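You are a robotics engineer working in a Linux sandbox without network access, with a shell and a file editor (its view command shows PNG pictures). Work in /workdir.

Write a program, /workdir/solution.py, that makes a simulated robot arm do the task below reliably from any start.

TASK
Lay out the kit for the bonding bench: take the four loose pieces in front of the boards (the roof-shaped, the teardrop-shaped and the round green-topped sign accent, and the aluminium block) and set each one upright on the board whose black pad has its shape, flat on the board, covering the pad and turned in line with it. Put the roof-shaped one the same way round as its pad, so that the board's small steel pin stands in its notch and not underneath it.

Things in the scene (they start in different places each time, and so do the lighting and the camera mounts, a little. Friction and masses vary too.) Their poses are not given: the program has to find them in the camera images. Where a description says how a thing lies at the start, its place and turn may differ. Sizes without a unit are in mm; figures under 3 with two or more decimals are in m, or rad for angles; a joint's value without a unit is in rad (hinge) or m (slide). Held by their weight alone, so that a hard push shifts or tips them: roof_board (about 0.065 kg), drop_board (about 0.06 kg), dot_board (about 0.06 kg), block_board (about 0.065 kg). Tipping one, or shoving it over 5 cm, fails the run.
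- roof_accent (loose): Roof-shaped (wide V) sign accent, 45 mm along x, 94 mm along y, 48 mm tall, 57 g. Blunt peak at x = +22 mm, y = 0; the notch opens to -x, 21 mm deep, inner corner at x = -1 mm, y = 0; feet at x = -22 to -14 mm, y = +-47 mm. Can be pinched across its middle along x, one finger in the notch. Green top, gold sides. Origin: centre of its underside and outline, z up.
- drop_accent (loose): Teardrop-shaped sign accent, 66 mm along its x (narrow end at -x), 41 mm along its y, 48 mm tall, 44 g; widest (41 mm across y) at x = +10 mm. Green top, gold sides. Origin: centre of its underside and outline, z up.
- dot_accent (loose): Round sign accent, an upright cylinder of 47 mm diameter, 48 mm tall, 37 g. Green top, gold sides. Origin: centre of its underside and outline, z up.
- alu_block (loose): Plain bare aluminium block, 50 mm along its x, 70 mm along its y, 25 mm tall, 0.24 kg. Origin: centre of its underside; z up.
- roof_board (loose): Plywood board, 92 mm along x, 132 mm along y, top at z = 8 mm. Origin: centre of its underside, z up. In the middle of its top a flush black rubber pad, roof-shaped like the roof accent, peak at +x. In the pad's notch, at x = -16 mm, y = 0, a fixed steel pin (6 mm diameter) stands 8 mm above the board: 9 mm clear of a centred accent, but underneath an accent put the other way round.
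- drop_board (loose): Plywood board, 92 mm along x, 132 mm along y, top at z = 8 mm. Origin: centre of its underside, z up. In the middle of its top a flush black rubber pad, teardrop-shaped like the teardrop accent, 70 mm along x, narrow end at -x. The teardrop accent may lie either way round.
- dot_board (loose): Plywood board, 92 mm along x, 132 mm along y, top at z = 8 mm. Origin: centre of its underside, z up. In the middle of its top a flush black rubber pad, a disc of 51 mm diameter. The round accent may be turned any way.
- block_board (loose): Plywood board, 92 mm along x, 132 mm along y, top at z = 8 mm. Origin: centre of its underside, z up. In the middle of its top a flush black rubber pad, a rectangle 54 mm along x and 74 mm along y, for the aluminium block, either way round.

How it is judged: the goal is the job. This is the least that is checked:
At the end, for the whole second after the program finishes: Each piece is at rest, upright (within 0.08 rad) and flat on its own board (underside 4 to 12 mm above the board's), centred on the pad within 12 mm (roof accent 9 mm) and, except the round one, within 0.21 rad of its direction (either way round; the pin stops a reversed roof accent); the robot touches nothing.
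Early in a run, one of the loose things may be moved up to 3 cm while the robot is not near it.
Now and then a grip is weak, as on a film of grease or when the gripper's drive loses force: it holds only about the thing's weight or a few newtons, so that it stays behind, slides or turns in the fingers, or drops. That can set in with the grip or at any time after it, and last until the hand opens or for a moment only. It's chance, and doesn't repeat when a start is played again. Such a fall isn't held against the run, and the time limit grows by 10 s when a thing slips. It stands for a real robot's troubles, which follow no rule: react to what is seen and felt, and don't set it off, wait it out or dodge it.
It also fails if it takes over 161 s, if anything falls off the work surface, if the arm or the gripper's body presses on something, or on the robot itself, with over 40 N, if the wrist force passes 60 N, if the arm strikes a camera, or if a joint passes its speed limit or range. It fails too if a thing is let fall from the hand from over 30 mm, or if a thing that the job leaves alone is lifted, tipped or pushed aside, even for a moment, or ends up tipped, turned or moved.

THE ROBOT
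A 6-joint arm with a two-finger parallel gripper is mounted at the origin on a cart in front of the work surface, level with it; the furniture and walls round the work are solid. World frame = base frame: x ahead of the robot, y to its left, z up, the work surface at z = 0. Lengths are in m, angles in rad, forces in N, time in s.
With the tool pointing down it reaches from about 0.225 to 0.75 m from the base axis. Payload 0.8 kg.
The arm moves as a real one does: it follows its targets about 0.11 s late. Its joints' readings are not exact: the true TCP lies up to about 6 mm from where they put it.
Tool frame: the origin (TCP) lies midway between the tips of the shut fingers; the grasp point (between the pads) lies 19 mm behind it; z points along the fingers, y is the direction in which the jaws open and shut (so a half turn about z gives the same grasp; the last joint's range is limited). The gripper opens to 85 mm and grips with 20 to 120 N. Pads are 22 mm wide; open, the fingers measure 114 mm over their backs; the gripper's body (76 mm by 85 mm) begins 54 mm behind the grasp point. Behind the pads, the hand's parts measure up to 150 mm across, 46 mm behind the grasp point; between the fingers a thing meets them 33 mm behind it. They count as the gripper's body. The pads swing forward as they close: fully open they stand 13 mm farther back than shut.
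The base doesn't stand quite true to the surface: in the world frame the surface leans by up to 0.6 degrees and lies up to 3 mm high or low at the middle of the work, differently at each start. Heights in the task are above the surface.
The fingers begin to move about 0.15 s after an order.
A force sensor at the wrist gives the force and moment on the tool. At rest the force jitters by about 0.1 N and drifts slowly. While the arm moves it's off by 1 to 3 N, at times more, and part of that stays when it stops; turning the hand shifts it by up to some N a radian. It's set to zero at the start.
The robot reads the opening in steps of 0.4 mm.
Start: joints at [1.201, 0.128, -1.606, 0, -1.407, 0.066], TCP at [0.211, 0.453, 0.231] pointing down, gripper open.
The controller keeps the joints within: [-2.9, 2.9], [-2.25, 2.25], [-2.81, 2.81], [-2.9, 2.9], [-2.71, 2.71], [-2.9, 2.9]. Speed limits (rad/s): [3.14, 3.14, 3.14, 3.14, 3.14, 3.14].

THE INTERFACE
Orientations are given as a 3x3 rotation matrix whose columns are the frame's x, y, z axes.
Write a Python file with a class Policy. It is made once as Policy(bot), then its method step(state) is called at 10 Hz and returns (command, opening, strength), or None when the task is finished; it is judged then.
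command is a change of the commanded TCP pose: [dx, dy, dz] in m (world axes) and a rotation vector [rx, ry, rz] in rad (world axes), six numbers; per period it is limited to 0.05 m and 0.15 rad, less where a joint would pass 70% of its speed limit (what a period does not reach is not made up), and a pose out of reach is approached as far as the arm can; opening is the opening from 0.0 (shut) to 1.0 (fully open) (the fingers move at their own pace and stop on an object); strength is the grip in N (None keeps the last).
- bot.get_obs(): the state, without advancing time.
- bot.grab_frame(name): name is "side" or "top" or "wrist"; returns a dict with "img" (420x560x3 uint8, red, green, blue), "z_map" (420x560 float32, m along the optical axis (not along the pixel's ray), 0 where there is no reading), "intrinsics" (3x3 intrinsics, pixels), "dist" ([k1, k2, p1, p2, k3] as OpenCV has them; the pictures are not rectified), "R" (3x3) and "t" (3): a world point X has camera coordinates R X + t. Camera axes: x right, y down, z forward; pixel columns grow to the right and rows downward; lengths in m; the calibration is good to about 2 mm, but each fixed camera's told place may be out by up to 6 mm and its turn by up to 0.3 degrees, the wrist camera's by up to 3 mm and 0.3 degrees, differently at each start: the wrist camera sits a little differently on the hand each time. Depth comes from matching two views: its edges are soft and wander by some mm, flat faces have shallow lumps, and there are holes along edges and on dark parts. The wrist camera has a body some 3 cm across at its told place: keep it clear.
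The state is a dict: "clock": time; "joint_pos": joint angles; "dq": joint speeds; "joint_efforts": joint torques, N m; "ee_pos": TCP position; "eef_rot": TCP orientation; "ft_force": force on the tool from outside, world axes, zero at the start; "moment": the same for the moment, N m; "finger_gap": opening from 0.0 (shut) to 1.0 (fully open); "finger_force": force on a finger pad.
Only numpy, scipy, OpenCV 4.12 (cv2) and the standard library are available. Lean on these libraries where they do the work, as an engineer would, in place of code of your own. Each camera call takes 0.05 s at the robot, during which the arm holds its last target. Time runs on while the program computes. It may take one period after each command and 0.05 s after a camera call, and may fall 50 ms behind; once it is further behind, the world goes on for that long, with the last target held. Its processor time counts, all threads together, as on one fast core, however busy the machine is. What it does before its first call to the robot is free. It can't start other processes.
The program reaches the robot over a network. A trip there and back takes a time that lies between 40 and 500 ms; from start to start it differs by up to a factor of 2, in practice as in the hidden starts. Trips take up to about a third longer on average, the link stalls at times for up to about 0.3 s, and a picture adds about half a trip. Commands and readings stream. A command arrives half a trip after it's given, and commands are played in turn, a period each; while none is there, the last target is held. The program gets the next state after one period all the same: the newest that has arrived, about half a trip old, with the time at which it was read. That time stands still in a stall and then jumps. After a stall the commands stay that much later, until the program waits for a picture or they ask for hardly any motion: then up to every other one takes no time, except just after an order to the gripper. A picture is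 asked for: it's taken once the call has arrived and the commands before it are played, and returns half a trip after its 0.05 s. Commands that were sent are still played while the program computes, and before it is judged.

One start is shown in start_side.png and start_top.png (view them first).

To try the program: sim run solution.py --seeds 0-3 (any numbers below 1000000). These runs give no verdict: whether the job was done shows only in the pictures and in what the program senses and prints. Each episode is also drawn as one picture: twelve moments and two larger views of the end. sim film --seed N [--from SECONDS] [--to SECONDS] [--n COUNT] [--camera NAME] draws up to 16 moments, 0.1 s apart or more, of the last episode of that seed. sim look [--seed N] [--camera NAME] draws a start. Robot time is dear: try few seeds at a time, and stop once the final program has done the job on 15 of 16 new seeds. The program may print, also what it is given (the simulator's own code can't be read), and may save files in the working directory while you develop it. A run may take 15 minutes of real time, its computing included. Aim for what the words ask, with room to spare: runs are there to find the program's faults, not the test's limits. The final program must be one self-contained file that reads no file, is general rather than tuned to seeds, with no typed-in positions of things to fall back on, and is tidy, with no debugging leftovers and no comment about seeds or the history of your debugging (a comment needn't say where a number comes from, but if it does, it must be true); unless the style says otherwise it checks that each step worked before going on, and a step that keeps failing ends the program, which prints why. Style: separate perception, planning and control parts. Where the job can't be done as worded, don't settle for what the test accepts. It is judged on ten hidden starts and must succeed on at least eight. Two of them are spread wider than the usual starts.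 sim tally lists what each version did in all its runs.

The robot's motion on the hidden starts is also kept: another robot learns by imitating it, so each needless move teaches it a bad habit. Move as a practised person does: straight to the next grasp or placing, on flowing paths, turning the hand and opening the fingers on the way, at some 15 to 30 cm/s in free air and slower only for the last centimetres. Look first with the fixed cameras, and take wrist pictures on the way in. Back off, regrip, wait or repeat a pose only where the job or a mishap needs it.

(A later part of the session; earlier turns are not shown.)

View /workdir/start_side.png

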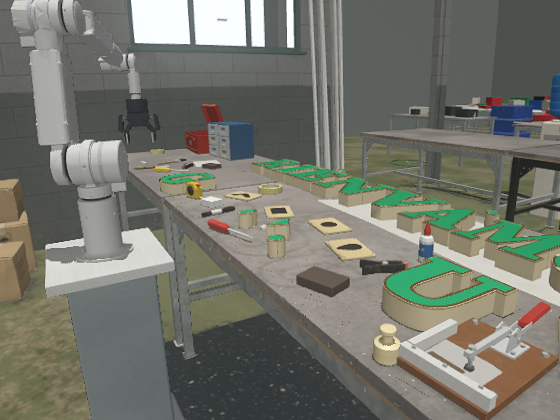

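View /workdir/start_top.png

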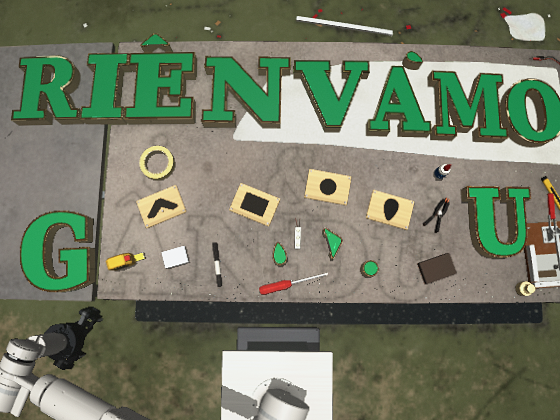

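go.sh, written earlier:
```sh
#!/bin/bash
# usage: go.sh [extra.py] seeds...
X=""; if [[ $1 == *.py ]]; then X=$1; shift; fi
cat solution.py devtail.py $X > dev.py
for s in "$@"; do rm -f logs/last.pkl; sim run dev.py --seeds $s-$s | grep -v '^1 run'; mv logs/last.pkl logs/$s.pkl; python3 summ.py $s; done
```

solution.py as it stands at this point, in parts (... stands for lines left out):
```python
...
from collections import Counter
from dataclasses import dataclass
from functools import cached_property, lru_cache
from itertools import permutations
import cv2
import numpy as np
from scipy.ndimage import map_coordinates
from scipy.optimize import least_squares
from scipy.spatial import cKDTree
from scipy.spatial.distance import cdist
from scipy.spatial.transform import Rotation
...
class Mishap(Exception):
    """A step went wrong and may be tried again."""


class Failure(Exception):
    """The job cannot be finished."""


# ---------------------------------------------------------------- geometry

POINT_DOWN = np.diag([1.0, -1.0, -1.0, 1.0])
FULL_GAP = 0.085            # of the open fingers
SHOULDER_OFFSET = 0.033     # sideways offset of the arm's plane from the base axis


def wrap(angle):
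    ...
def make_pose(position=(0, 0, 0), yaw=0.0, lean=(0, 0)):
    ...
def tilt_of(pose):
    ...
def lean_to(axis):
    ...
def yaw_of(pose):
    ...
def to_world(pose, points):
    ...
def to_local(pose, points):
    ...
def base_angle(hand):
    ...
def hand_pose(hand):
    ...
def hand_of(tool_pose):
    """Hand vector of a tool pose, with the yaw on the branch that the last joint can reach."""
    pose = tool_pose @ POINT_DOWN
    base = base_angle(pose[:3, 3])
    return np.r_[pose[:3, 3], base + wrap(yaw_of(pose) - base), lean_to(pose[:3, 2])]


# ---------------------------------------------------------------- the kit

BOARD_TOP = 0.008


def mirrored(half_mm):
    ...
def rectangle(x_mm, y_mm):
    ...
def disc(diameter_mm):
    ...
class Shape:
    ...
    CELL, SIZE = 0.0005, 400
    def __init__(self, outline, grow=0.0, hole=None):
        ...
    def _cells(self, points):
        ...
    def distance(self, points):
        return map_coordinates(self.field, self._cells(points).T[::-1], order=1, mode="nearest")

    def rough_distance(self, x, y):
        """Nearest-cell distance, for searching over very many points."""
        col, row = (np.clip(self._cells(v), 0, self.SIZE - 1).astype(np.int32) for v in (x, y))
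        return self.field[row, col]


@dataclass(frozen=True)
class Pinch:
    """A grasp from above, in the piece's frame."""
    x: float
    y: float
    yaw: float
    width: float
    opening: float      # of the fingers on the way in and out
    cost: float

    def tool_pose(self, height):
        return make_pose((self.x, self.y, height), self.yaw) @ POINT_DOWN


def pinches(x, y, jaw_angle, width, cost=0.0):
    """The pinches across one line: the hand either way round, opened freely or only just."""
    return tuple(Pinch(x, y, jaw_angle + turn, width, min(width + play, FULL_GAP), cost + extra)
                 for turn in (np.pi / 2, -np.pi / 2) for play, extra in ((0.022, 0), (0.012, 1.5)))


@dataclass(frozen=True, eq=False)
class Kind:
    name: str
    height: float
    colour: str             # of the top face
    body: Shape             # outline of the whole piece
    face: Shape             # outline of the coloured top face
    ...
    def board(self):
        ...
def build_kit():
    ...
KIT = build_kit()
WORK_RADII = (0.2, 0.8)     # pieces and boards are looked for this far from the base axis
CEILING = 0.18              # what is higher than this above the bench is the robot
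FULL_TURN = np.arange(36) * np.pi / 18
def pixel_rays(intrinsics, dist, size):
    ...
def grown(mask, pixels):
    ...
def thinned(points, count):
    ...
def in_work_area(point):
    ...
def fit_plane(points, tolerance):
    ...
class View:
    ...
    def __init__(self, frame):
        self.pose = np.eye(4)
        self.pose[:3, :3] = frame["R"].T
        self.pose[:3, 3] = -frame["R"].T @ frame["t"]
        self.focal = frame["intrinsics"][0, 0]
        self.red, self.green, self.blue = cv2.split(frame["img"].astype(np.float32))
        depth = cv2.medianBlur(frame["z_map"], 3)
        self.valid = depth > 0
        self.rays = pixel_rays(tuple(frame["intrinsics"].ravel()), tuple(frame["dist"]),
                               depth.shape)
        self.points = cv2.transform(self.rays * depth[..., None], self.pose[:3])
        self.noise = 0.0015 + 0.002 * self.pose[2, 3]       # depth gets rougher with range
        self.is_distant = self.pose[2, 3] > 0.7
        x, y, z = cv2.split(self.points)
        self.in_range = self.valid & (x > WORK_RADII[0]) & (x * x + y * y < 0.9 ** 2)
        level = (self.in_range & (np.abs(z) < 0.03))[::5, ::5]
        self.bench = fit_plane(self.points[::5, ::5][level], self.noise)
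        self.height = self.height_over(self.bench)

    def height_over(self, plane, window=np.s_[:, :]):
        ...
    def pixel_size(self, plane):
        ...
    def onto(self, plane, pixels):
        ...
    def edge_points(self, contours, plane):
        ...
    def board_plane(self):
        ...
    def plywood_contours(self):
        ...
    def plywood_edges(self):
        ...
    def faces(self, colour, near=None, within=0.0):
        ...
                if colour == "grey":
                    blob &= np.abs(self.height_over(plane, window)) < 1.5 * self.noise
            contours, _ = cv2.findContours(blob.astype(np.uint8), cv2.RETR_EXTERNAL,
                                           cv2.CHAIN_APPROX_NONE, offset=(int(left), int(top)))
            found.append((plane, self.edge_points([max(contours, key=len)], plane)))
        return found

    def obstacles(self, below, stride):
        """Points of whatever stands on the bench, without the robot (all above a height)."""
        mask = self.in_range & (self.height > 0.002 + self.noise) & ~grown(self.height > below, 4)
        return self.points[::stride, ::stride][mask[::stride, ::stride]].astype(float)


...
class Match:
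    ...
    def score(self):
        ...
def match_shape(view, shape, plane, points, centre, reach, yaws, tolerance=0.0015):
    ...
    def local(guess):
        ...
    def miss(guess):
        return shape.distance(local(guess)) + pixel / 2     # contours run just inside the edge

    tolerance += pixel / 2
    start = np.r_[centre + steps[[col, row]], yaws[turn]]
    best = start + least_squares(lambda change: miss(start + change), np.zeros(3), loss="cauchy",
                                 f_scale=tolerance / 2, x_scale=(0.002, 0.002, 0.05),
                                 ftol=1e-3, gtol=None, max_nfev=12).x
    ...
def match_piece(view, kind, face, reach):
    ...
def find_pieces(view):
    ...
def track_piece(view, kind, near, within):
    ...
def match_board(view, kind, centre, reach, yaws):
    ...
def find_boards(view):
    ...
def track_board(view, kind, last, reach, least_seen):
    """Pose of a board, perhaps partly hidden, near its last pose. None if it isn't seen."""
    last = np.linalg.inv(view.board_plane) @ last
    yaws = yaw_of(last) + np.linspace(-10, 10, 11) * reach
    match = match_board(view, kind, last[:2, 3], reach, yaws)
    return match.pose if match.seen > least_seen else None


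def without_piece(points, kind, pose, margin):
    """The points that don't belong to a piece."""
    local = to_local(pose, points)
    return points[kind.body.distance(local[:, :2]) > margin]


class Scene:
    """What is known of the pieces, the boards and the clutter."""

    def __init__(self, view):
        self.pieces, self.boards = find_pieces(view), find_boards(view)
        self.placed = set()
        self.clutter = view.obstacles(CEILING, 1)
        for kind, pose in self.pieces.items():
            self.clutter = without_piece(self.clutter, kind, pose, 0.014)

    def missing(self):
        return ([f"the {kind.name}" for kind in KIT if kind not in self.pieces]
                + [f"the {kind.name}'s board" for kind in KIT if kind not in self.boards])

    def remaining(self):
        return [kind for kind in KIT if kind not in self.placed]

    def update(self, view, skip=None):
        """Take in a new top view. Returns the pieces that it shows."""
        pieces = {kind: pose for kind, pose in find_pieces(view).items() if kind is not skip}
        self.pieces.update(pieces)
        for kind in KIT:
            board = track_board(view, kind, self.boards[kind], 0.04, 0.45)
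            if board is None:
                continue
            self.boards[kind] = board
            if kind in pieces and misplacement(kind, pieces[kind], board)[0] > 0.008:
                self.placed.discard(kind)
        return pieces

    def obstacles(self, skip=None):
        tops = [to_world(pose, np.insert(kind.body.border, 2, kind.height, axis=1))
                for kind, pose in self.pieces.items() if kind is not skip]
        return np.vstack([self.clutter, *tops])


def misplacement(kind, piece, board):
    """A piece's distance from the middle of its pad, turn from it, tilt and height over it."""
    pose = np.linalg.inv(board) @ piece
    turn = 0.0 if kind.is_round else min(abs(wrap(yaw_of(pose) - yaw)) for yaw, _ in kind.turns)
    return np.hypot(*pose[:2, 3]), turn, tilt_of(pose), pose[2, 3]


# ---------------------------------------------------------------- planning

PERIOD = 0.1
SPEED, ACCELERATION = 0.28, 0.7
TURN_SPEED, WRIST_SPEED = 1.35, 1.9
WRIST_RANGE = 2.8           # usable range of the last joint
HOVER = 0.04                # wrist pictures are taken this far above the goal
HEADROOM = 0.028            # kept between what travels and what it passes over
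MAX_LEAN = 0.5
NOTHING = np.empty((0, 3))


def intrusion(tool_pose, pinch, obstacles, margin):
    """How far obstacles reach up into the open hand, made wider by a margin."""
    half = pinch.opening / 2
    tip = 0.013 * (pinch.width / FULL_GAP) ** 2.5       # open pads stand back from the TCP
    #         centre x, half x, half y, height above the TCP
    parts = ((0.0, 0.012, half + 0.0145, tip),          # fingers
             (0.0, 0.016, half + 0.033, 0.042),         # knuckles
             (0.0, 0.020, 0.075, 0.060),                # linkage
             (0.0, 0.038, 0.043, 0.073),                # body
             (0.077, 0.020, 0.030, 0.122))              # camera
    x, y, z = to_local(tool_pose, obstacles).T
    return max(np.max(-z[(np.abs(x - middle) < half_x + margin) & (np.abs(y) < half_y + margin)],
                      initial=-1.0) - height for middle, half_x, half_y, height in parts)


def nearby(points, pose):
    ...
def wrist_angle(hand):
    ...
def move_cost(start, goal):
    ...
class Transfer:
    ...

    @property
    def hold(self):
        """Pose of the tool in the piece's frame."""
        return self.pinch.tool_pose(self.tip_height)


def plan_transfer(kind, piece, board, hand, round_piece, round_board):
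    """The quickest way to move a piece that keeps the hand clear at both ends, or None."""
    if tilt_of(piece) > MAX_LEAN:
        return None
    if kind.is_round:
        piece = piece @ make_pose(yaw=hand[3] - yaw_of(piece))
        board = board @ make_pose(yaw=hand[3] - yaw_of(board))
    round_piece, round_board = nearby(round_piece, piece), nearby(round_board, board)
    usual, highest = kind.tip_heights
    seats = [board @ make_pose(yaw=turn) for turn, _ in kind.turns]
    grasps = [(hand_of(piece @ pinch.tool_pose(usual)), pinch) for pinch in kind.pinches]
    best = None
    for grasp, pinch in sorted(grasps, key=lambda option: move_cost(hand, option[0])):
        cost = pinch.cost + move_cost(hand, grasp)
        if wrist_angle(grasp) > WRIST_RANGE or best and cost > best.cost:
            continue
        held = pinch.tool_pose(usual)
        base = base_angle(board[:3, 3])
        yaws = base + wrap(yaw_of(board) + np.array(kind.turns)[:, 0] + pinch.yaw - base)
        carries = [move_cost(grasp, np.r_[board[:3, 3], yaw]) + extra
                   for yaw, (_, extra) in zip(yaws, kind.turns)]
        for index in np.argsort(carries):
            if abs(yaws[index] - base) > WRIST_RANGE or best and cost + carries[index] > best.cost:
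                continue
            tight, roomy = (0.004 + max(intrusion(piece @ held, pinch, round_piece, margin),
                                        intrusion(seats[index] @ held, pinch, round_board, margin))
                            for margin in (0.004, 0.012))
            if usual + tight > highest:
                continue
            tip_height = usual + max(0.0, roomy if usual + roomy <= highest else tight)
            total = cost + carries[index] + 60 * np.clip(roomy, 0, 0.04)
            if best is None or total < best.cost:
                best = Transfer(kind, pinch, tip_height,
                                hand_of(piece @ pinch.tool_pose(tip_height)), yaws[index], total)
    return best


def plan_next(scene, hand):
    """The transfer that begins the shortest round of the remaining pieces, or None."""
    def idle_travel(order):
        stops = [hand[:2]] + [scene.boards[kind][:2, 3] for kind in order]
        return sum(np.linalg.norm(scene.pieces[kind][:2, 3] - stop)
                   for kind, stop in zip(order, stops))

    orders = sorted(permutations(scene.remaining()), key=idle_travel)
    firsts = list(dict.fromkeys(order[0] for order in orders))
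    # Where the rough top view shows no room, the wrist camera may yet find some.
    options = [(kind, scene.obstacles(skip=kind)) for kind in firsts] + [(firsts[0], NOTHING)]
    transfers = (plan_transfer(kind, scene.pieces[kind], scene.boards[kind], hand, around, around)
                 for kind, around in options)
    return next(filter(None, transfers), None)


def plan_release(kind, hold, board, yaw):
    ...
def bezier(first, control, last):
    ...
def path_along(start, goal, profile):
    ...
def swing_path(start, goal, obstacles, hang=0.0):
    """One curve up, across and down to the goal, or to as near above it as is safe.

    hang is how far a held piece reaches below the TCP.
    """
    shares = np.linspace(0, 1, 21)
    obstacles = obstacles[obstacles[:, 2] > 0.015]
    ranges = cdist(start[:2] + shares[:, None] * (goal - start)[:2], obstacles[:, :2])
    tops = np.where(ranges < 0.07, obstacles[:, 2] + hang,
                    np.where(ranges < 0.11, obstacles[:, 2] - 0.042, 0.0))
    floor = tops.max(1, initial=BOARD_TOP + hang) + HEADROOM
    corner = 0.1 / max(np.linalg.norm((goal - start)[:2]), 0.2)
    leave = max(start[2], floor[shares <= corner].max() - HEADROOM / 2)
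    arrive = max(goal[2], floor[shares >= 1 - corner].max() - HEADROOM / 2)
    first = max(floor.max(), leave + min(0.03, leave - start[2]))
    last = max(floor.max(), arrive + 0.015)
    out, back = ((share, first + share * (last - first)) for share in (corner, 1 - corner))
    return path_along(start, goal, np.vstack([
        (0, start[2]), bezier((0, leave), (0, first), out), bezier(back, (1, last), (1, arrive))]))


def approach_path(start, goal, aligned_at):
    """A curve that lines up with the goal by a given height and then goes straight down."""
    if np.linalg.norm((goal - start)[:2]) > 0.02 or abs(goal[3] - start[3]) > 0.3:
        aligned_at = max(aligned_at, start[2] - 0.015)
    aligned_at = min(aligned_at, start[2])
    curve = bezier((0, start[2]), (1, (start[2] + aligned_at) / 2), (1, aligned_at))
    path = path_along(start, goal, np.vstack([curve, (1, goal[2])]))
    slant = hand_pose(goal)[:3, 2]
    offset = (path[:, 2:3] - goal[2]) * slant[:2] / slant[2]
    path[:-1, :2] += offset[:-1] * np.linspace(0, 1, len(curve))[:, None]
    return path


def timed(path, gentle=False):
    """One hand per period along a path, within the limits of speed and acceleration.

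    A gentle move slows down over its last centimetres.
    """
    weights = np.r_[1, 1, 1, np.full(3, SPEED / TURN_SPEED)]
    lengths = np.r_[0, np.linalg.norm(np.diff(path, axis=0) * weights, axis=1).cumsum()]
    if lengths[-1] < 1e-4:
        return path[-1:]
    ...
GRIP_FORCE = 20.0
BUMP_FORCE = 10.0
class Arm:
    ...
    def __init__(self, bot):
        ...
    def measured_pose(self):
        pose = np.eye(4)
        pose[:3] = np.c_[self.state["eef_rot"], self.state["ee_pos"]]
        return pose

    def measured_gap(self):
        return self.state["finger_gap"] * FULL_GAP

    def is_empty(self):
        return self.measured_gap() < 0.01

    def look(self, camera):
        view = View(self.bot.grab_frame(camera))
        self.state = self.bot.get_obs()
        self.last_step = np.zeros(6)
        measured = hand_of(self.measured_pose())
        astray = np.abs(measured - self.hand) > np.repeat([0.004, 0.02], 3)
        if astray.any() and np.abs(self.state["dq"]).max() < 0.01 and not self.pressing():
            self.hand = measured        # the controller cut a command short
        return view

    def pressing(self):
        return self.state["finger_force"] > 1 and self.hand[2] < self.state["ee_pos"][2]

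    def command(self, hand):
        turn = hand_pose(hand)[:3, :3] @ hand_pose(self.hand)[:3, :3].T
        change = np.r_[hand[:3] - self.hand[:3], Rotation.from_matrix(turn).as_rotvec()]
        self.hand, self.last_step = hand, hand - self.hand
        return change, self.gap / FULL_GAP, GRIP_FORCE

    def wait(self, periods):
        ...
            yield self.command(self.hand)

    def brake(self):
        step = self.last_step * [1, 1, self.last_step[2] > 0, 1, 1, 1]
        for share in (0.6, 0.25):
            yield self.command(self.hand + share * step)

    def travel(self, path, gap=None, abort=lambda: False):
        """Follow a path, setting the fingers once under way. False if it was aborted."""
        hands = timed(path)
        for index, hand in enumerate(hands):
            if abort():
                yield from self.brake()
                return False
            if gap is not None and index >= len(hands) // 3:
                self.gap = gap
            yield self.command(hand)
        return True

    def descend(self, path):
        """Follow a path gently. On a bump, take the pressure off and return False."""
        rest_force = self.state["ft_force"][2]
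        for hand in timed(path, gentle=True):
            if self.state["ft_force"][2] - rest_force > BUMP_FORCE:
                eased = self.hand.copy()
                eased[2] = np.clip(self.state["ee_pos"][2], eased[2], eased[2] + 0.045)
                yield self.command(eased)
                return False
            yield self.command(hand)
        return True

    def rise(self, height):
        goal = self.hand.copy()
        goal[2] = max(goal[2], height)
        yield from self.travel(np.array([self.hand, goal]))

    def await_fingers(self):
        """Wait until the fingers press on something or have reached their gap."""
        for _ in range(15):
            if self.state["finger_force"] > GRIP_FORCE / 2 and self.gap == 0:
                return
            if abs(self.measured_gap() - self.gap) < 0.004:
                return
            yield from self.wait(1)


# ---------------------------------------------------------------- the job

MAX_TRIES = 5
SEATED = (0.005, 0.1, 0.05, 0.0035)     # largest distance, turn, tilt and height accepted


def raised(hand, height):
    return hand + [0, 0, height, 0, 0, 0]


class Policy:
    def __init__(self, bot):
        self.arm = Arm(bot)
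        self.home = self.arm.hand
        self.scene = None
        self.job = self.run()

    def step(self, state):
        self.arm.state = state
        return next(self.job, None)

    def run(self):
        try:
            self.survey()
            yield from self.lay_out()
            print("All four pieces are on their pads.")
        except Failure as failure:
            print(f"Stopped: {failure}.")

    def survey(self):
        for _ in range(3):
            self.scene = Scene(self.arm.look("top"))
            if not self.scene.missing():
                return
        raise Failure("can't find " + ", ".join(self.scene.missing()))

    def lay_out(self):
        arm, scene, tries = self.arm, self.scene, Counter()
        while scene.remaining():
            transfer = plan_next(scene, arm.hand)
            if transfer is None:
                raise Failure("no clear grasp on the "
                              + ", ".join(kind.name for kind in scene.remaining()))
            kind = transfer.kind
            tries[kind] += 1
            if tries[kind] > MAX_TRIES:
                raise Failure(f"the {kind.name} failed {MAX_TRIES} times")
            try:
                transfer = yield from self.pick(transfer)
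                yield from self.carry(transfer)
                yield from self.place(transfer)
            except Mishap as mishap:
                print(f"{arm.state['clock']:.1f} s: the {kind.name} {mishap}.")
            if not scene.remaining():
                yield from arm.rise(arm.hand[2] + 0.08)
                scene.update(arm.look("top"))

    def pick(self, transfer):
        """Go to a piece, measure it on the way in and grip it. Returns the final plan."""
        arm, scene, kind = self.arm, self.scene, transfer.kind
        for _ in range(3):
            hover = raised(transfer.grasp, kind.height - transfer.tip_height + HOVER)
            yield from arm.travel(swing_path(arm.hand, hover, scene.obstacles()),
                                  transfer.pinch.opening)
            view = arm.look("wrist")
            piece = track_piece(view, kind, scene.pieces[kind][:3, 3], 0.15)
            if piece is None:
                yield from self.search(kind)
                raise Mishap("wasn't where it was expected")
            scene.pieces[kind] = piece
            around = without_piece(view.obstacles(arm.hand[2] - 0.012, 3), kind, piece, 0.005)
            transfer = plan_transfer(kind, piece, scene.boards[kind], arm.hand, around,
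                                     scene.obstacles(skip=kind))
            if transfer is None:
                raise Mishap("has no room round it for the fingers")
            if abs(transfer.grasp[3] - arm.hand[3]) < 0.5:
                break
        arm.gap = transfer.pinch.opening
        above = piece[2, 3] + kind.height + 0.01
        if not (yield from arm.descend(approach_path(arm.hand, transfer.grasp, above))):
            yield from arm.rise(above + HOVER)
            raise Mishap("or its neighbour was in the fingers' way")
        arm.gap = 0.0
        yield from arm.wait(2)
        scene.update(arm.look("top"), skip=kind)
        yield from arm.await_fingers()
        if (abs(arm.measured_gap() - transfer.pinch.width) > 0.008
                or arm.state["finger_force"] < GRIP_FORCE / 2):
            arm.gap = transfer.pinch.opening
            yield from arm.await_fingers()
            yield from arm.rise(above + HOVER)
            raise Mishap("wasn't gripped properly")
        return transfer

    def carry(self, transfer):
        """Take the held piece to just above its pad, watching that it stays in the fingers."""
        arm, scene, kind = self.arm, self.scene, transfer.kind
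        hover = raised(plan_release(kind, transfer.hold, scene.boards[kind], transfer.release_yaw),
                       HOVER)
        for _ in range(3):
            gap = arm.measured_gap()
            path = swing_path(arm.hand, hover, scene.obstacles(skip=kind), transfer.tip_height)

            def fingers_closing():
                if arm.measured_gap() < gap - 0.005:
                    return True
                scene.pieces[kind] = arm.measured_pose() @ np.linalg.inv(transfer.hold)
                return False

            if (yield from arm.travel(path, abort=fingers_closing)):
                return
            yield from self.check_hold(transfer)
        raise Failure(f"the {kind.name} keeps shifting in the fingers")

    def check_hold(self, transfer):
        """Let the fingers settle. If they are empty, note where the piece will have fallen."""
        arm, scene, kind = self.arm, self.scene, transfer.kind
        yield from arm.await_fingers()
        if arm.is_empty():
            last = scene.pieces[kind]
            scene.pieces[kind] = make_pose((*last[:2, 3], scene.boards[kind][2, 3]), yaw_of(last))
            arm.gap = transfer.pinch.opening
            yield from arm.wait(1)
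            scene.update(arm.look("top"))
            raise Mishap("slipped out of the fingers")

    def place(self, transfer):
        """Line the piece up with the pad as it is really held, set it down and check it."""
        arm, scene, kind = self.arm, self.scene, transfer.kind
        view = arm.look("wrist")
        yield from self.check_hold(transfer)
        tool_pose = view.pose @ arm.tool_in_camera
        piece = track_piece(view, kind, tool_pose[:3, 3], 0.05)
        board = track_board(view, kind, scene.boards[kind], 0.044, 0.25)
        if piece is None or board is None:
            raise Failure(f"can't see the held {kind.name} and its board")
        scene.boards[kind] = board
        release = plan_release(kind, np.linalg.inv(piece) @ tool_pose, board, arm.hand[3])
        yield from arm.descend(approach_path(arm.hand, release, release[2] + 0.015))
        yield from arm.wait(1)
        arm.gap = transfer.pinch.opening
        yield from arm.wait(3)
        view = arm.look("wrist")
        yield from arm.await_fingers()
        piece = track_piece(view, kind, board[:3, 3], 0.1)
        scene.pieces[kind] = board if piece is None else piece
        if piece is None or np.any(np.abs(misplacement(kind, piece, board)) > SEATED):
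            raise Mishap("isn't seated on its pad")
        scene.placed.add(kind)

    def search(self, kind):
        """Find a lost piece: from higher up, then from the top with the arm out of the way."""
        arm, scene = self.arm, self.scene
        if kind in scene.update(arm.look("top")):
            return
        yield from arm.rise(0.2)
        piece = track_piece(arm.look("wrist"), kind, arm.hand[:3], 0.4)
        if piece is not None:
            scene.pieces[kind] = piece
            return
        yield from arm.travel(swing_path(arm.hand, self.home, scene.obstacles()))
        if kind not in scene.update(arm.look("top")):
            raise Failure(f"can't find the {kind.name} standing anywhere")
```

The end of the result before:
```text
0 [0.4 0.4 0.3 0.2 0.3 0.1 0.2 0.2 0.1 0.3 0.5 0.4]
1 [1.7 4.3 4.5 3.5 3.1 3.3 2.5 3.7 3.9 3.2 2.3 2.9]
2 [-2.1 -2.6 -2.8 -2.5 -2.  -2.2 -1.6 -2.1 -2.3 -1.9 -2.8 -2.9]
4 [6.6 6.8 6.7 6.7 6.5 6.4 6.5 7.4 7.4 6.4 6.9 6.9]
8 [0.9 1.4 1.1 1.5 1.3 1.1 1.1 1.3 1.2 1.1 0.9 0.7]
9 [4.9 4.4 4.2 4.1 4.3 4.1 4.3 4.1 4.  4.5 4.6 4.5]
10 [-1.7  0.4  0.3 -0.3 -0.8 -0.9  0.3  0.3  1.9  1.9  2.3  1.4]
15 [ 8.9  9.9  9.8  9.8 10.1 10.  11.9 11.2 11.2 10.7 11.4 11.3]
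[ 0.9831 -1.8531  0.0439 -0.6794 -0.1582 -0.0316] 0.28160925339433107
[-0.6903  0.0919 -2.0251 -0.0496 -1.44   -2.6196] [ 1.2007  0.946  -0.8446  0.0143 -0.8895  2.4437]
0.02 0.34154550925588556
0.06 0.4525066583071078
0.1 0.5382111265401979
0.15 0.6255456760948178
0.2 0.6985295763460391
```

```bash
cd /workdir; python3 - <<'E'
import pickle,numpy as np
from scipy.optimize import least_squares
np.set_printoptions(precision=4,suppress=True,linewidth=200)
Q=[];P=[]
for s in (0,1,2,4,8,9,10,15):
    fr,log,L=pickle.load(open(f'logs/{s}.pkl','rb'))
    Q+=[l[0]['joint_pos'] for l in log]; P+=[np.r_[l[0]['ee_pos'],l[0]['eef_rot'][:,2]] for l in log]
Q=np.array(Q);P=np.array(P)
def res(x):
    d1,a2,a3,o3,L,off=x
    W=P[:,:3]-L*P[:,3:]; r=W[:,0]*np.cos(Q[:,0])+W[:,1]*np.sin(Q[:,0]); lat=-W[:,0]*np.sin(Q[:,0])+W[:,1]*np.cos(Q[:,0])
    t2=Q[:,1]; t3=t2-Q[:,2]
    return np.r_[a2*np.sin(t2)+a3*np.sin(t3)+o3*np.cos(t3)-r, d1+a2*np.cos(t2)+a3*np.cos(t3)-o3*np.sin(t3)-W[:,2],lat-off]
r=least_squares(res,[.2,.4,.4,0,.3,0]); print(r.x,np.abs(r.fun).max())
d1,a2,a3,o3,L,off=r.x
for z in (.02,.06,.1,.15,.2): print(z,np.sqrt((a2+np.hypot(a3,o3))**2-(z+L-d1)**2))
E
```

```text
[ 0.2425  0.3645  0.4585  0.      0.2981 -0.0328] 0.0022445904492910396
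0.02 0.8194976743092396
0.06 0.8148191064801749
0.1 0.8081360741682359
0.15 0.7968852407848139
0.2 0.7822840018748263
```

```bash
cd /workdir; cat > ed.py <<'E'
s=open('solution.py').read()
def rep(a,b):
    global s
    assert s.count(a)==1,(s.count(a),a)
    s=s.replace(a,b)
def between(a,b,new):
    global s
    assert s.count(a)==1,(s.count(a),a)
    i=s.index(a); j=s.index(b,i) if b else len(s); s=s[:i]+new+s[j:]
def save(): open('solution.py','w').write(s)
E
python3 - <<'E'
from ed import *
rep('''        return map_coordinates(self.field, self._cells(points).T[::-1], order=1, mode="nearest")''',
'''        return map_coordinates(self.field, self._cells(points).T[::-1], output=float, order=1,
                               mode="nearest")''')
rep("ftol=1e-3, gtol=None, max_nfev=12","ftol=1e-3, gtol=1e-12, max_nfev=12")
rep('''        self.valid = depth > 0
''','''        self.depth, self.valid = depth, depth > 0
''')
between("    def obstacles(self, below","@dataclass\nclass Match",'''    def obstacles(self, below, pieces):
        """Points of what stands on the bench, without given pieces and the robot above a height."""
        mask = self.in_range & (self.height > 0.002 + self.noise) & ~grown(self.height > below, 4)
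        if not self.is_distant:     # depth smears across silhouettes
            mask &= cv2.morphologyEx(self.depth, cv2.MORPH_GRADIENT, np.ones((3, 3))) < 0.012
        own = np.zeros_like(mask)
        points = self.points[mask]
        own[mask] = np.any([kind.body.distance(to_local(pose, points)[:, :2]) < self.noise
                            for kind, pose in pieces.items()], axis=0)
        stride = np.s_[::1, ::1] if self.is_distant else np.s_[::3, ::3]
        return self.points[stride][(mask & ~grown(own, 2))[stride]].astype(float)

    def bench_height(self, place):
        return -to_local(self.bench, np.r_[place[:2], 0.0])[2]


''')
between("def without_piece","def misplacement",'''class Scene:
    """What is known of the pieces, the boards and the clutter."""

    def __init__(self, view):
        self.first_view = view
        self.lift = 0.0         # of heights as the hand finds them over those of the top camera
        self.pieces, self.boards = find_pieces(view), find_boards(view)
        self.clutter = view.obstacles(CEILING, self.pieces)
        self.placed = set()

    def missing(self):
        return ([f"the {kind.name}" for kind in KIT if kind not in self.pieces]
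                + [f"the {kind.name}'s board" for kind in KIT if kind not in self.boards])

    def remaining(self):
        return [kind for kind in KIT if kind not in self.placed]

    def bench_height(self, place):
        return self.first_view.bench_height(place) + self.lift

    def level_with(self, view):
        """Bring all heights into agreement with a wrist view."""
        place = view.pose[:2, 3]
        change = view.bench_height(place) - self.bench_height(place)
        self.lift += change
        self.clutter[:, 2] += change
        for poses in (self.pieces, self.boards):
            poses.update({kind: make_pose((0, 0, change)) @ pose for kind, pose in poses.items()})

    def update(self, view, held=None):
        """Take in a new top view. Returns the kinds of the pieces that it shows."""
        lift = make_pose((0, 0, self.lift))
        pieces = {kind: lift @ pose for kind, pose in find_pieces(view).items() if kind is not held}
        self.pieces.update(pieces)
        for kind in KIT:
            board = track_board(view, kind, self.boards[kind], 0.04, 0.45)
            if board is not None:
                self.boards[kind] = lift @ board
                if kind in pieces and misplacement(kind, pieces[kind], lift @ board)[0] > 0.008:
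                    self.placed.discard(kind)
        return set(pieces)

    def obstacles(self, skip=None):
        tops = [to_world(pose, np.insert(kind.body.border, 2, kind.height, axis=1))
                for kind, pose in self.pieces.items() if kind is not skip]
        return np.vstack([self.clutter, *tops])


''')
rep('''    return np.hypot(*pose[:2, 3]), turn, tilt_of(pose), pose[2, 3]
''','''    return np.hypot(*pose[:2, 3]), turn, tilt_of(pose), abs(pose[2, 3])


def is_seated(kind, piece, board):
    return np.all(np.less(misplacement(kind, piece, board), (0.005, 0.1, 0.05, 0.004)))
''')
rep('''    def tool_pose(self, height):''','''    @property
    def setback(self):
        """How far the pads' tips stand back from the TCP at this width."""
        return 0.013 * (self.width / FULL_GAP) ** 2.5

    def tool_pose(self, height):''')
rep('''    tip = 0.013 * (pinch.width / FULL_GAP) ** 2.5       # open pads stand back from the TCP
''','')
rep('''    parts = ((0.0, 0.012, half + 0.0145, tip),          # fingers
             (0.0, 0.016, half + 0.033, 0.042),         # knuckles
             (0.0, 0.020, 0.075, 0.060),                # linkage
             (0.0, 0.038, 0.043, 0.073),                # body
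             (0.077, 0.020, 0.030, 0.122))              # camera
''','''    parts = ((0.0, 0.012, half + 0.0145, pinch.setback),    # fingers
             (0.0, 0.016, half + 0.033, 0.042),             # knuckles
             (0.0, 0.020, 0.075, 0.060),                    # linkage
             (0.0, 0.038, 0.043, 0.073),                    # body
             (0.077, 0.020, 0.030, 0.122))                  # camera
''')
between("def plan_transfer","def plan_next",'''def pad_is_free(kind, board, obstacles):
    points = to_local(board, obstacles)
    return not np.any((points[:, 2] > 0.015) & (kind.pad.distance(points[:, :2]) < 0.005))


def plan_transfer(kind, piece, board, hand, round_piece, round_board):
    """The quickest way to move a piece that keeps the hand clear at both ends, or None."""
    round_piece, round_board = nearby(round_piece, piece), nearby(round_board, board)
    if tilt_of(piece) > MAX_LEAN or not pad_is_free(kind, board, round_board):
        return None
    if kind.is_round:
        piece = piece @ make_pose(yaw=hand[3] - yaw_of(piece))
        board = board @ make_pose(yaw=hand[3] - yaw_of(board))
    usual, highest = kind.tip_heights
    base, board_yaw = base_angle(board[:3, 3]), yaw_of(board)

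    def extra_height(pose, pinch, obstacles):
        """How much higher than usual the hand must be for a tight and for a roomy fit."""
        tool_pose = pose @ pinch.tool_pose(usual)
        return 0.004 + np.array([intrusion(tool_pose, pinch, obstacles, margin)
                                 for margin in (0.004, 0.012)])

    options = []
    for pinch in kind.pinches:
        grasp = hand_of(piece @ pinch.tool_pose(usual))
        for turn, turn_cost in kind.turns:
            release = np.r_[board[:3, 3], base + wrap(board_yaw + turn + pinch.yaw - base)]
            if max(wrist_angle(grasp), wrist_angle(release)) < WRIST_RANGE:
                cost = pinch.cost + turn_cost + move_cost(hand, grasp) + move_cost(grasp, release)
                options.append((cost, pinch, turn, release[3]))
    best, at_piece = None, {}
    for cost, pinch, turn, release_yaw in sorted(options, key=lambda option: option[0]):
        if best and cost > best.cost:
            break
        if pinch not in at_piece:
            at_piece[pinch] = extra_height(piece, pinch, round_piece)
        if usual + at_piece[pinch][0] > highest:
            continue
        tight, roomy = np.maximum(at_piece[pinch],
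                                  extra_height(board @ make_pose(yaw=turn), pinch, round_board))
        cost += 60 * np.clip(roomy, 0, 0.04)
        if usual + tight <= highest and (best is None or cost < best.cost):
            tip_height = usual + max(0.0, roomy if usual + roomy <= highest else tight)
            best = Transfer(kind, pinch, tip_height, hand_of(piece @ pinch.tool_pose(tip_height)),
                            release_yaw, cost)
    return best


''')
rep("    options = [(kind, scene.obstacles(skip=kind)) for kind in firsts] + [(firsts[0], NOTHING)]\n    transfers = (plan_transfer(kind, scene.pieces[kind], scene.boards[kind], hand, around, around)\n                 for kind, around in options)\n",
"""    transfers = (plan_transfer(kind, scene.pieces[kind], scene.boards[kind], hand,
                               scene.obstacles(skip=kind) if cautious else np.empty((0, 3)),
                               scene.obstacles(skip=kind))
                 for cautious in (True, False) for kind in firsts)
""")
rep("NOTHING = np.empty((0, 3))\n","")
rep("HOVER = 0.04                # wrist pictures are taken this far above the goal","HOVER = 0.04                # a piece is measured with the fingers this far above it")
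rep('''    """One curve up, across and down to the goal, or to as near above it as is safe.
''','''    """One curve up, across and down to the goal.
''')
rep('''        (0, start[2]), bezier((0, leave), (0, first), out), bezier(back, (1, last), (1, arrive))]))''',
'''        (0, start[2]), bezier((0, leave), (0, first), out), bezier(back, (1, last), (1, arrive)),
        (1, goal[2])]))''')
rep('''    floor = tops.max(1, initial=BOARD_TOP + hang) + HEADROOM
''','''    floor = tops.max(1, initial=0.0) + HEADROOM
''')
rep('''    obstacles = obstacles[obstacles[:, 2] > 0.015]
    ranges = cdist(start[:2] + shares[:, None] * (goal - start)[:2], obstacles[:, :2])
''','''    ranges = cdist(start[:2] + shares[:, None] * (goal - start)[:2], obstacles[:, :2])
''')
between("def approach_path","def timed",'''def approach_path(start, goal, aligned_at):
    """A curve that lines up with the goal by a given height, then runs along the goal's fingers."""
    aside, turn = np.linalg.norm((goal - start)[:2]), np.abs(goal - start)[3:].max()
    if aside > 0.02 or turn > 0.3:
        aligned_at = max(aligned_at, start[2] - 0.015)
    elif aside < 0.003 and turn < 0.05:
        aligned_at = min(aligned_at, start[2])
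    axis = hand_pose(goal)[:3, 2]
    aligned = goal + np.r_[axis / axis[2] * (aligned_at - goal[2]), 0, 0, 0]
    if aligned_at > start[2]:
        profile = bezier((0, start[2]), (0, aligned_at + 0.004), (1, aligned_at))
    else:
        profile = bezier((0, start[2]), (1, (start[2] + aligned_at) / 2), (1, aligned_at))
    return np.vstack([path_along(start, aligned, profile), goal])


''')
between("    def look(self, camera)","    def command",'''    def look(self, camera):
        view = View(self.bot.grab_frame(camera))
        self.state = self.bot.get_obs()
        self.last_step = np.zeros(6)
        measured = hand_of(self.measured_pose())
        astray = np.abs(measured - self.hand) > np.repeat([0.004, 0.02], 3)
        if astray.any() and np.abs(self.state["dq"]).max() < 0.01:
            self.hand = measured        # the controller cut a command short
        return view

''')
between("    def travel(self","    def rise(",'''    def travel(self, path, gap=None, abort=lambda: False):
        """Follow a path, setting the fingers once under way. False if it was aborted."""
        hands = timed(path)
        for index, hand in enumerate(hands):
            if abort():
                yield from self.brake()
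                return False
            if gap is not None and index >= len(hands) // 3:
                self.gap = gap
            yield self.command(hand)
        return True

    def descend(self, path, abort=lambda: False):
        """Follow a path gently. On a bump or an abort, take the pressure off and return False."""
        rest_force = self.state["ft_force"][2]
        for hand in timed(path, gentle=True):
            if abort() or self.state["ft_force"][2] - rest_force > BUMP_FORCE:
                eased = self.hand.copy()
                eased[2] = np.clip(self.state["ee_pos"][2], eased[2], eased[2] + 0.045)
                yield self.command(eased)
                return False
            yield self.command(hand)
        return True

''')
between("    def await_fingers","# ------------",'''    def await_fingers(self):
        """Wait until the fingers have stopped on something or have reached their gap."""
        for _ in range(15):
            if self.gap == 0 and self.state["finger_force"] > 0.3:
                return
            if abs(self.measured_gap() - self.gap) < 0.004:
                return
            yield from self.wait(1)


''')
between("MAX_TRIES = 5",None,'''MAX_TRIES = 5


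class Policy:
    def __init__(self, bot):
        self.arm = Arm(bot)
        self.home = self.arm.hand
        self.scene = None
        self.job = self.run()

    def step(self, state):
        self.arm.state = state
        return next(self.job, None)

    def run(self):
        try:
            self.survey()
            yield from self.lay_out()
            print("All four pieces are on their pads.")
        except Failure as failure:
            print(f"Stopped: {failure}.")

    def survey(self):
        for _ in range(3):
            self.scene = Scene(self.arm.look("top"))
            if not self.scene.missing():
                return
        raise Failure("can't find " + ", ".join(self.scene.missing()))

    def lay_out(self):
        arm, scene, tries = self.arm, self.scene, Counter()
        while scene.remaining():
            transfer = plan_next(scene, arm.hand)
            if transfer is None:
                raise Failure("no way to move the "
                              + " or the ".join(kind.name for kind in scene.remaining()))
            kind = transfer.kind
            tries[kind] += 1
            if tries[kind] > MAX_TRIES:
                raise Failure(f"the {kind.name} went wrong {MAX_TRIES} times")
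            try:
                transfer = yield from self.reach(transfer)
                if transfer:
                    yield from self.pick(transfer)
                    yield from self.carry(transfer)
                    yield from self.place(transfer)
                scene.placed.add(kind)
            except Mishap as mishap:
                print(f"{arm.state['clock']:.1f} s: the {kind.name} {mishap}.")
            if not scene.remaining():
                yield from arm.rise(scene.bench_height(arm.hand) + 0.1)
                scene.update(arm.look("top"))

    def look_closely(self):
        view = self.arm.look("wrist")
        self.scene.level_with(view)
        return view

    def reach(self, transfer):
        """Go over a piece and measure it. Returns the plan for it, or None if it is in place."""
        arm, scene, kind = self.arm, self.scene, transfer.kind
        for _ in range(3):
            hover = transfer.grasp.copy()
            hover[2] = scene.pieces[kind][2, 3] + kind.height + HOVER
            hover[2] += max(0.0, 0.012 + intrusion(hand_pose(hover), transfer.pinch,
                                                   scene.obstacles(skip=kind), 0.02))
            yield from arm.travel(swing_path(arm.hand, hover, scene.obstacles()),
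                                  transfer.pinch.opening)
            view = self.look_closely()
            piece = track_piece(view, kind, hover, 0.15)
            if piece is None:
                yield from self.search(kind)
                raise Mishap("wasn't where it was expected")
            scene.pieces[kind] = piece
            if misplacement(kind, piece, scene.boards[kind])[0] < 0.03:
                board = track_board(view, kind, scene.boards[kind], 0.024, 0.25)
                if board is not None and is_seated(kind, piece, board):
                    return None
            fingertips = hover[2] - scene.bench_height(hover)
            transfer = plan_transfer(kind, piece, scene.boards[kind], arm.hand,
                                     view.obstacles(fingertips - 0.004, {kind: piece}),
                                     scene.obstacles(skip=kind))
            if transfer is None:
                raise Mishap("can't be gripped as it stands")
            change = transfer.grasp - arm.hand
            if abs(change[3]) < 0.5 and np.linalg.norm(change[:2]) < 0.05:
                return transfer
        raise Mishap("looks different from every side")

    def pick(self, transfer):
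        """Go down round a piece and grip it. The top camera looks while the fingers close."""
        arm, scene, kind, pinch = self.arm, self.scene, transfer.kind, transfer.pinch
        arm.gap = pinch.opening
        above = scene.pieces[kind][2, 3] + kind.height + 0.01
        if not (yield from arm.descend(approach_path(arm.hand, transfer.grasp, above))):
            raise Mishap("or its neighbour was in the fingers' way")
        for _ in range(2):
            arm.gap = 0.0
            yield from arm.wait(2)
            scene.update(arm.look("top"), held=kind)
            yield from arm.await_fingers()
            if arm.state["finger_force"] < GRIP_FORCE / 2:
                yield from arm.wait(1)
            fits = abs(arm.measured_gap() - pinch.width) < 0.008
            if fits and arm.state["finger_force"] > GRIP_FORCE / 2:
                return
            arm.gap = pinch.opening
            yield from arm.await_fingers()
            if not fits:
                break
        raise Mishap("wasn't gripped properly")

    def slip_watch(self, transfer):
        """A test for the fingers closing in. Until then it keeps track of the held piece."""
        arm, gap = self.arm, self.arm.measured_gap()

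        def slipping():
            if arm.measured_gap() < gap - 0.005:
                return True
            self.scene.pieces[transfer.kind] = arm.measured_pose() @ np.linalg.inv(transfer.hold)
            return False
        return slipping

    def check_hold(self, transfer):
        """If the fingers are empty, open them and note where the piece has fallen."""
        arm, scene, kind = self.arm, self.scene, transfer.kind
        yield from arm.await_fingers()
        if arm.measured_gap() < 0.01:
            last = scene.pieces[kind]
            scene.pieces[kind] = make_pose((*last[:2, 3], scene.bench_height(last[:2, 3])),
                                           yaw_of(last))
            arm.gap = transfer.pinch.opening
            yield from arm.wait(1)
            scene.update(arm.look("top"))
            raise Mishap("slipped out of the fingers")

    def carry(self, transfer):
        """Take the held piece to just above its pad."""
        arm, scene, kind = self.arm, self.scene, transfer.kind
        hover = plan_release(kind, transfer.hold, scene.boards[kind], transfer.release_yaw)
        # So low that a piece slipping down from here on stays between the fingers: they
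        # can't shut above it and then be driven into it.
        hover[2] = scene.bench_height(hover) + BOARD_TOP + max(
            kind.height - transfer.pinch.setback - 0.004, transfer.tip_height + 0.013)
        for _ in range(3):
            path = swing_path(arm.hand, hover, scene.obstacles(skip=kind), transfer.tip_height)
            if (yield from arm.travel(path, abort=self.slip_watch(transfer))):
                return
            yield from self.check_hold(transfer)
        raise Failure(f"the {kind.name} keeps shifting in the fingers")

    def place(self, transfer):
        """Line a piece up with its pad as it is really held, set it down and check the result."""
        arm, scene, kind = self.arm, self.scene, transfer.kind
        for _ in range(3):
            slipping = self.slip_watch(transfer)
            view = self.look_closely()
            yield from self.check_hold(transfer)
            tool_pose = view.pose @ arm.tool_in_camera
            piece = track_piece(view, kind, tool_pose[:3, 3], 0.06)
            board = track_board(view, kind, scene.boards[kind], 0.052, 0.2)
            if piece is None or board is None or slipping():
                continue
            scene.boards[kind] = board
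            release = plan_release(kind, np.linalg.inv(piece) @ tool_pose, board, arm.hand[3])
            path = approach_path(arm.hand, release, release[2] + 0.011)
            if (yield from arm.descend(path, abort=slipping)):
                break
        yield from arm.wait(1)
        arm.gap = transfer.pinch.opening
        yield from arm.wait(3)
        view = self.look_closely()
        yield from arm.await_fingers()
        piece = track_piece(view, kind, arm.hand, 0.1)
        board = track_board(view, kind, scene.boards[kind], 0.012, 0.2)
        if board is not None:
            scene.boards[kind] = board
        scene.pieces[kind] = scene.boards[kind] if piece is None else piece
        if piece is None or not is_seated(kind, piece, scene.boards[kind]):
            raise Mishap("isn't seated on its pad")

    def search(self, kind):
        """Find a lost piece: from the top, from a raised hand, then with the arm out of the way."""
        arm, scene = self.arm, self.scene
        if kind in scene.update(arm.look("top")):
            return
        yield from arm.rise(0.2)
        piece = track_piece(arm.look("wrist"), kind, arm.hand, 0.4)
        if piece is not None:
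            scene.pieces[kind] = piece
            return
        yield from arm.travel(swing_path(arm.hand, self.home, scene.obstacles()))
        if kind not in scene.update(arm.look("top")):
            raise Failure(f"can't find the {kind.name} standing anywhere")
''')
rep('''    def is_empty(self):
        return self.measured_gap() < 0.01

''','')
save()
E
python3 t_top.py | cut -c1-125
cat > inj_drop.py <<'E'
# fault injection: let each piece slide out once, part-way through its carry
_Q=Policy
class Policy(_Q):
    def __init__(s,bot):
        s.done=set(); s.n=None; s.rng=np.random.default_rng(int(_os.getpid())); s.open=0; super().__init__(bot)
    def carry(s,tr):
        if tr.kind not in s.done:
            s.done.add(tr.kind); d=np.linalg.norm(s.scene.boards[tr.kind][:2,3]-s.arm.hand[:2])
            s.n=int(s.rng.integers(1,int(d/.028)+12)); s.w=s.arm.measured_gap(); print('inject',tr.kind.name,round(s.arm.state['clock'],1),s.n,'of',int(d/.028)+8)
        yield from super().carry(tr)
    def hook(s,st,c):
        if c is None: return c
        if s.n is not None:
            s.n-=1
            if s.n<=0: s.n=None; s.open=2
        if s.open and c[1]==0:
            s.open-=1; return c[0],(s.w+.002)/.085,c[2]
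        return c
E
./go.sh inj_drop.py 3 5
```

```text
0 [0.08  0.151 0.039 0.069] 19031 [(18, 5.0, 30), (12, 4.3, 41), (12, 1.6, 47), (8, 3.2, 50)] {'green': [[0.98, 0.62, 0.35], 
1 [0.011 0.143 0.004 0.066] 18979 [(18, 4.1, 30), (12, 5.0, 41), (12, 2.7, 47), (5, 4.3, 50)] {'green': [[1.0, 0.61, 0.33], [
2 [0.007 0.138 0.004 0.069] 17921 [(18, 3.5, 30), (12, 2.7, 41), (12, 4.0, 47), (7, 4.6, 50)] {'green': [[0.97, 0.63, 0.35], 
3 [0.01  0.139 0.037 0.072] 18269 [(18, 4.5, 30), (12, 4.0, 41), (12, 1.9, 47), (4, 3.8, 50)] {'green': [[0.55, 1.0, 0.6], [0
4 [0.01  0.139 0.005 0.07 ] 19498 [(18, 4.6, 30), (22, 4.5, 41), (12, 2.5, 47), (4, 5.1, 50)] {'green': [[1.0, 0.53, 0.31], [
5 [0.008 0.128 0.005 0.067] 18685 [(18, 4.4, 30), (12, 3.4, 41), (12, 3.4, 47), (9, 3.7, 50)] {'green': [[1.0, 0.61, 0.38], [
6 [0.006 0.146 0.004 0.08 ] 17942 [(18, 4.7, 30), (12, 3.0, 41), (12, 2.5, 47), (11, 5.0, 50)] {'green': [[0.37, 0.66, 1.0], 
7 [0.008 0.142 0.005 0.069] 18841 [(18, 3.7, 30), (12, 3.6, 41), (12, 4.1, 47), (7, 3.2, 50)] {'green': [[1.0, 0.59, 0.4], [0
8 [0.007 0.134 0.004 0.07 ] 18794 [(18, 3.5, 30), (12, 9.8, 41), (12, 2.7, 47), (4, 4.5, 50)] {'green': [[0.32, 0.57, 1.0], [
9 [0.007 0.137 0.005 0.065] 17809 [(18, 4.1, 30), (12, 3.1, 41), (12, 2.3, 47), (7, 4.8, 50)] {'green': [[0.6, 1.0, 0.59], [0
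10 [0.028 0.136 0.005 0.075] 18054 [(18, 5.1, 30), (25, 7.9, 41), (12, 3.2, 47), (4, 2.4, 50)] {'green': [[0.31, 0.59, 0.97],
11 [0.019 0.136 0.005 0.072] 19106 [(18, 5.7, 30), (12, 5.1, 41), (12, 2.7, 47), (7, 2.7, 50)] {'green': [[1.0, 0.52, 0.3], [
12 [0.041 0.139 0.004 0.071] 17846 [(18, 4.1, 30), (12, 3.7, 41), (12, 3.8, 47), (8, 5.2, 50)] {'green': [[0.53, 1.0, 0.56], 
13 [0.036 0.132 0.004 0.069] 18357 [(18, 3.6, 30), (12, 3.0, 41), (12, 4.4, 47), (6, 1.9, 50)] {'green': [[0.96, 0.6, 0.33], 
14 [0.025 0.146 0.004 0.075] 19141 [(18, 4.6, 30), (12, 4.8, 41), (12, 3.5, 47), (9, 3.3, 50)] {'green': [[1.0, 0.57, 0.36], 
15 [0.024 0.15  0.005 0.084] 18781 [(18, 3.2, 30), (12, 4.6, 41), (12, 2.2, 47), (7, 3.7, 50)] {'green': [[0.51, 1.0, 0.55], 
seed 3: ran (40.33 s, 1.02 s of it while the program computed)
  peaks (forces smoothed over 0.04 s; joint_speed as a share of its limit): {'wrist_N': 13.54, 'joint_speed': 0.35}
  printed:
    inject round accent 4.8 17 of 14
    inject aluminium block 12.3 26 of 24
    inject roof accent 20.7 6 of 21
    22.6 s: the roof accent slipped out of the fingers.
    inject teardrop accent 33.6 22 of 19
    All four pieces are on their pads.
seed 3 drawn, picture: /workdir/pics/film_27_3.png
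   seat(last seen): round 1.2mm 0.00 | roof 2.4mm 0.03 | teard 0.8mm 0.01 | alumi 4.0mm 0.05
   pics 22 cpu 0.19 grips [(4, 69, 14), (12, 72, 9), (20, 52, 18), (25, 52, 20), (33, 63, 14)] force jumps [(21.7, 0)] q6 2.41
seed 5: stopped at 55.06 s: the force at the wrist passed 60 N (55.06 s, 1.11 s of it while the program computed)
  peaks (forces smoothed over 0.04 s; joint_speed as a share of its limit): {'wrist_N': 61.94, 'joint_speed': 0.48}
  printed:
    inject aluminium block 5.8 15 of 17
    9.0 s: the aluminium block slipped out of the fingers.
    inject roof accent 20.7 15 of 17
    23.9 s: the roof accent slipped out of the fingers.
    29.8 s: the roof accent wasn't where it was expected.
    inject round accent 34.5 6 of 12
    36.9 s: the round accent slipped out of the fingers.
    49.1 s: the roof accent wasn't gripped properly.
    52.7 s: the roof accent wasn't gripped properly.
seed 5 drawn, picture: /workdir/pics/film_28_5.png
mv: cannot stat 'logs/last.pkl': No such file or directory
Traceback (most recent call last):
  File "/workdir/summ.py", line 2, in <module>
    fr,log,L=pickle.load(open(f'logs/{sys.argv[1]}.pkl','rb'))
                         ~~~~^^^^^^^^^^^^^^^^^^^^^^^^^^^^^^^^
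FileNotFoundError: [Errno 2] No such file or directory: 'logs/5.pkl'
```

```bash
cd /workdir; sim film --seed 5 --from 21.5 --to 31 --n 16 --camera wrist; sim film --seed 5 --from 44 --to 55 --n 16 --camera wrist
```

View /workdir/pics/film_28_5.png

```text
picture: /workdir/pics/part_0_5.png
picture: /workdir/pics/part_1_5.png
```

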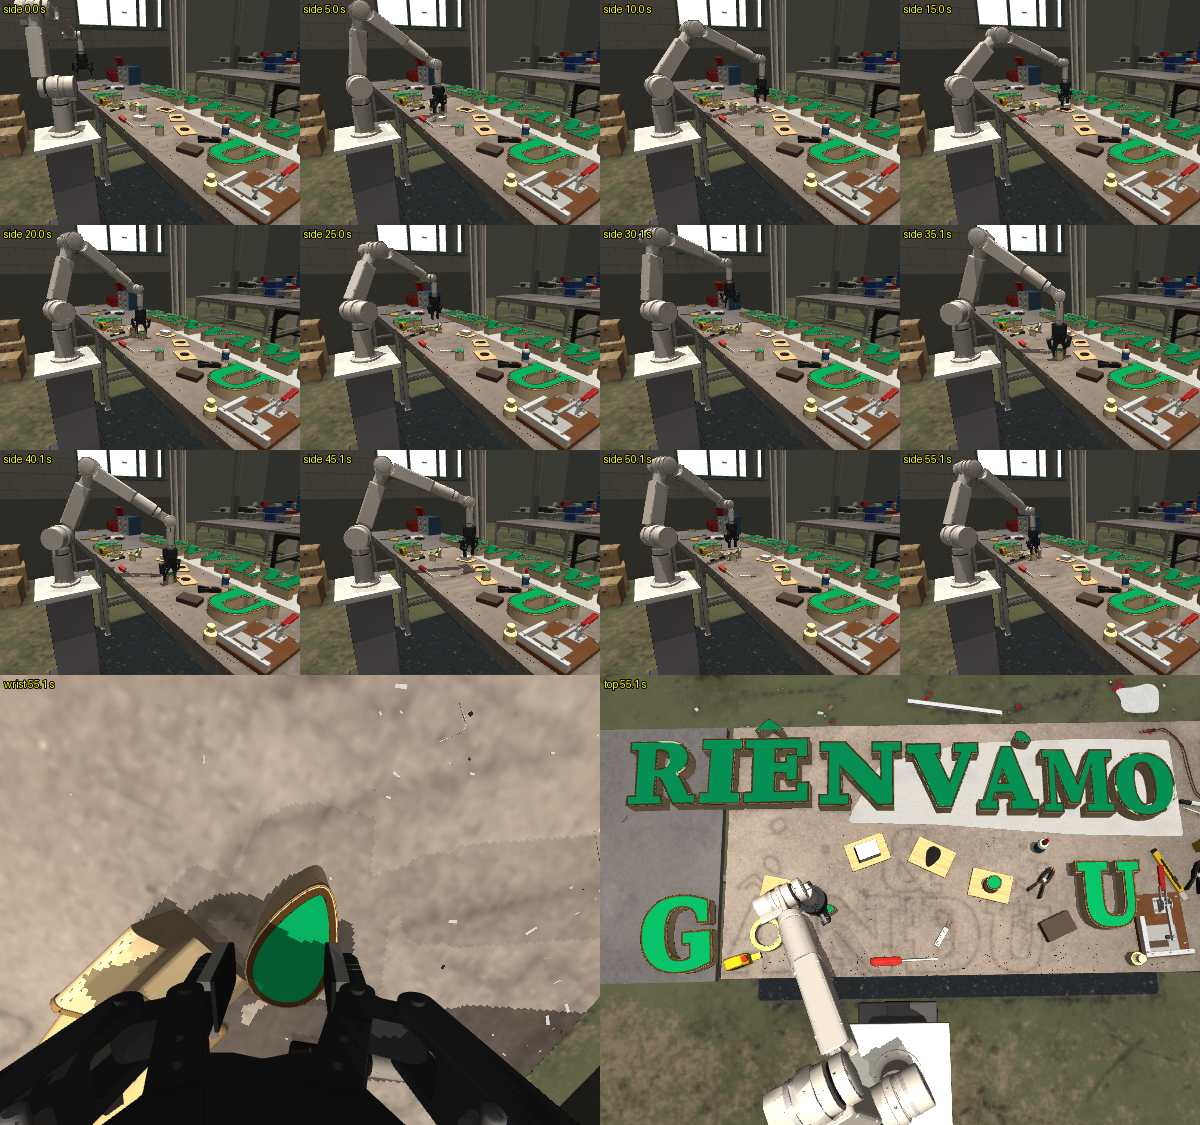

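View /workdir/pics/part_0_5.png

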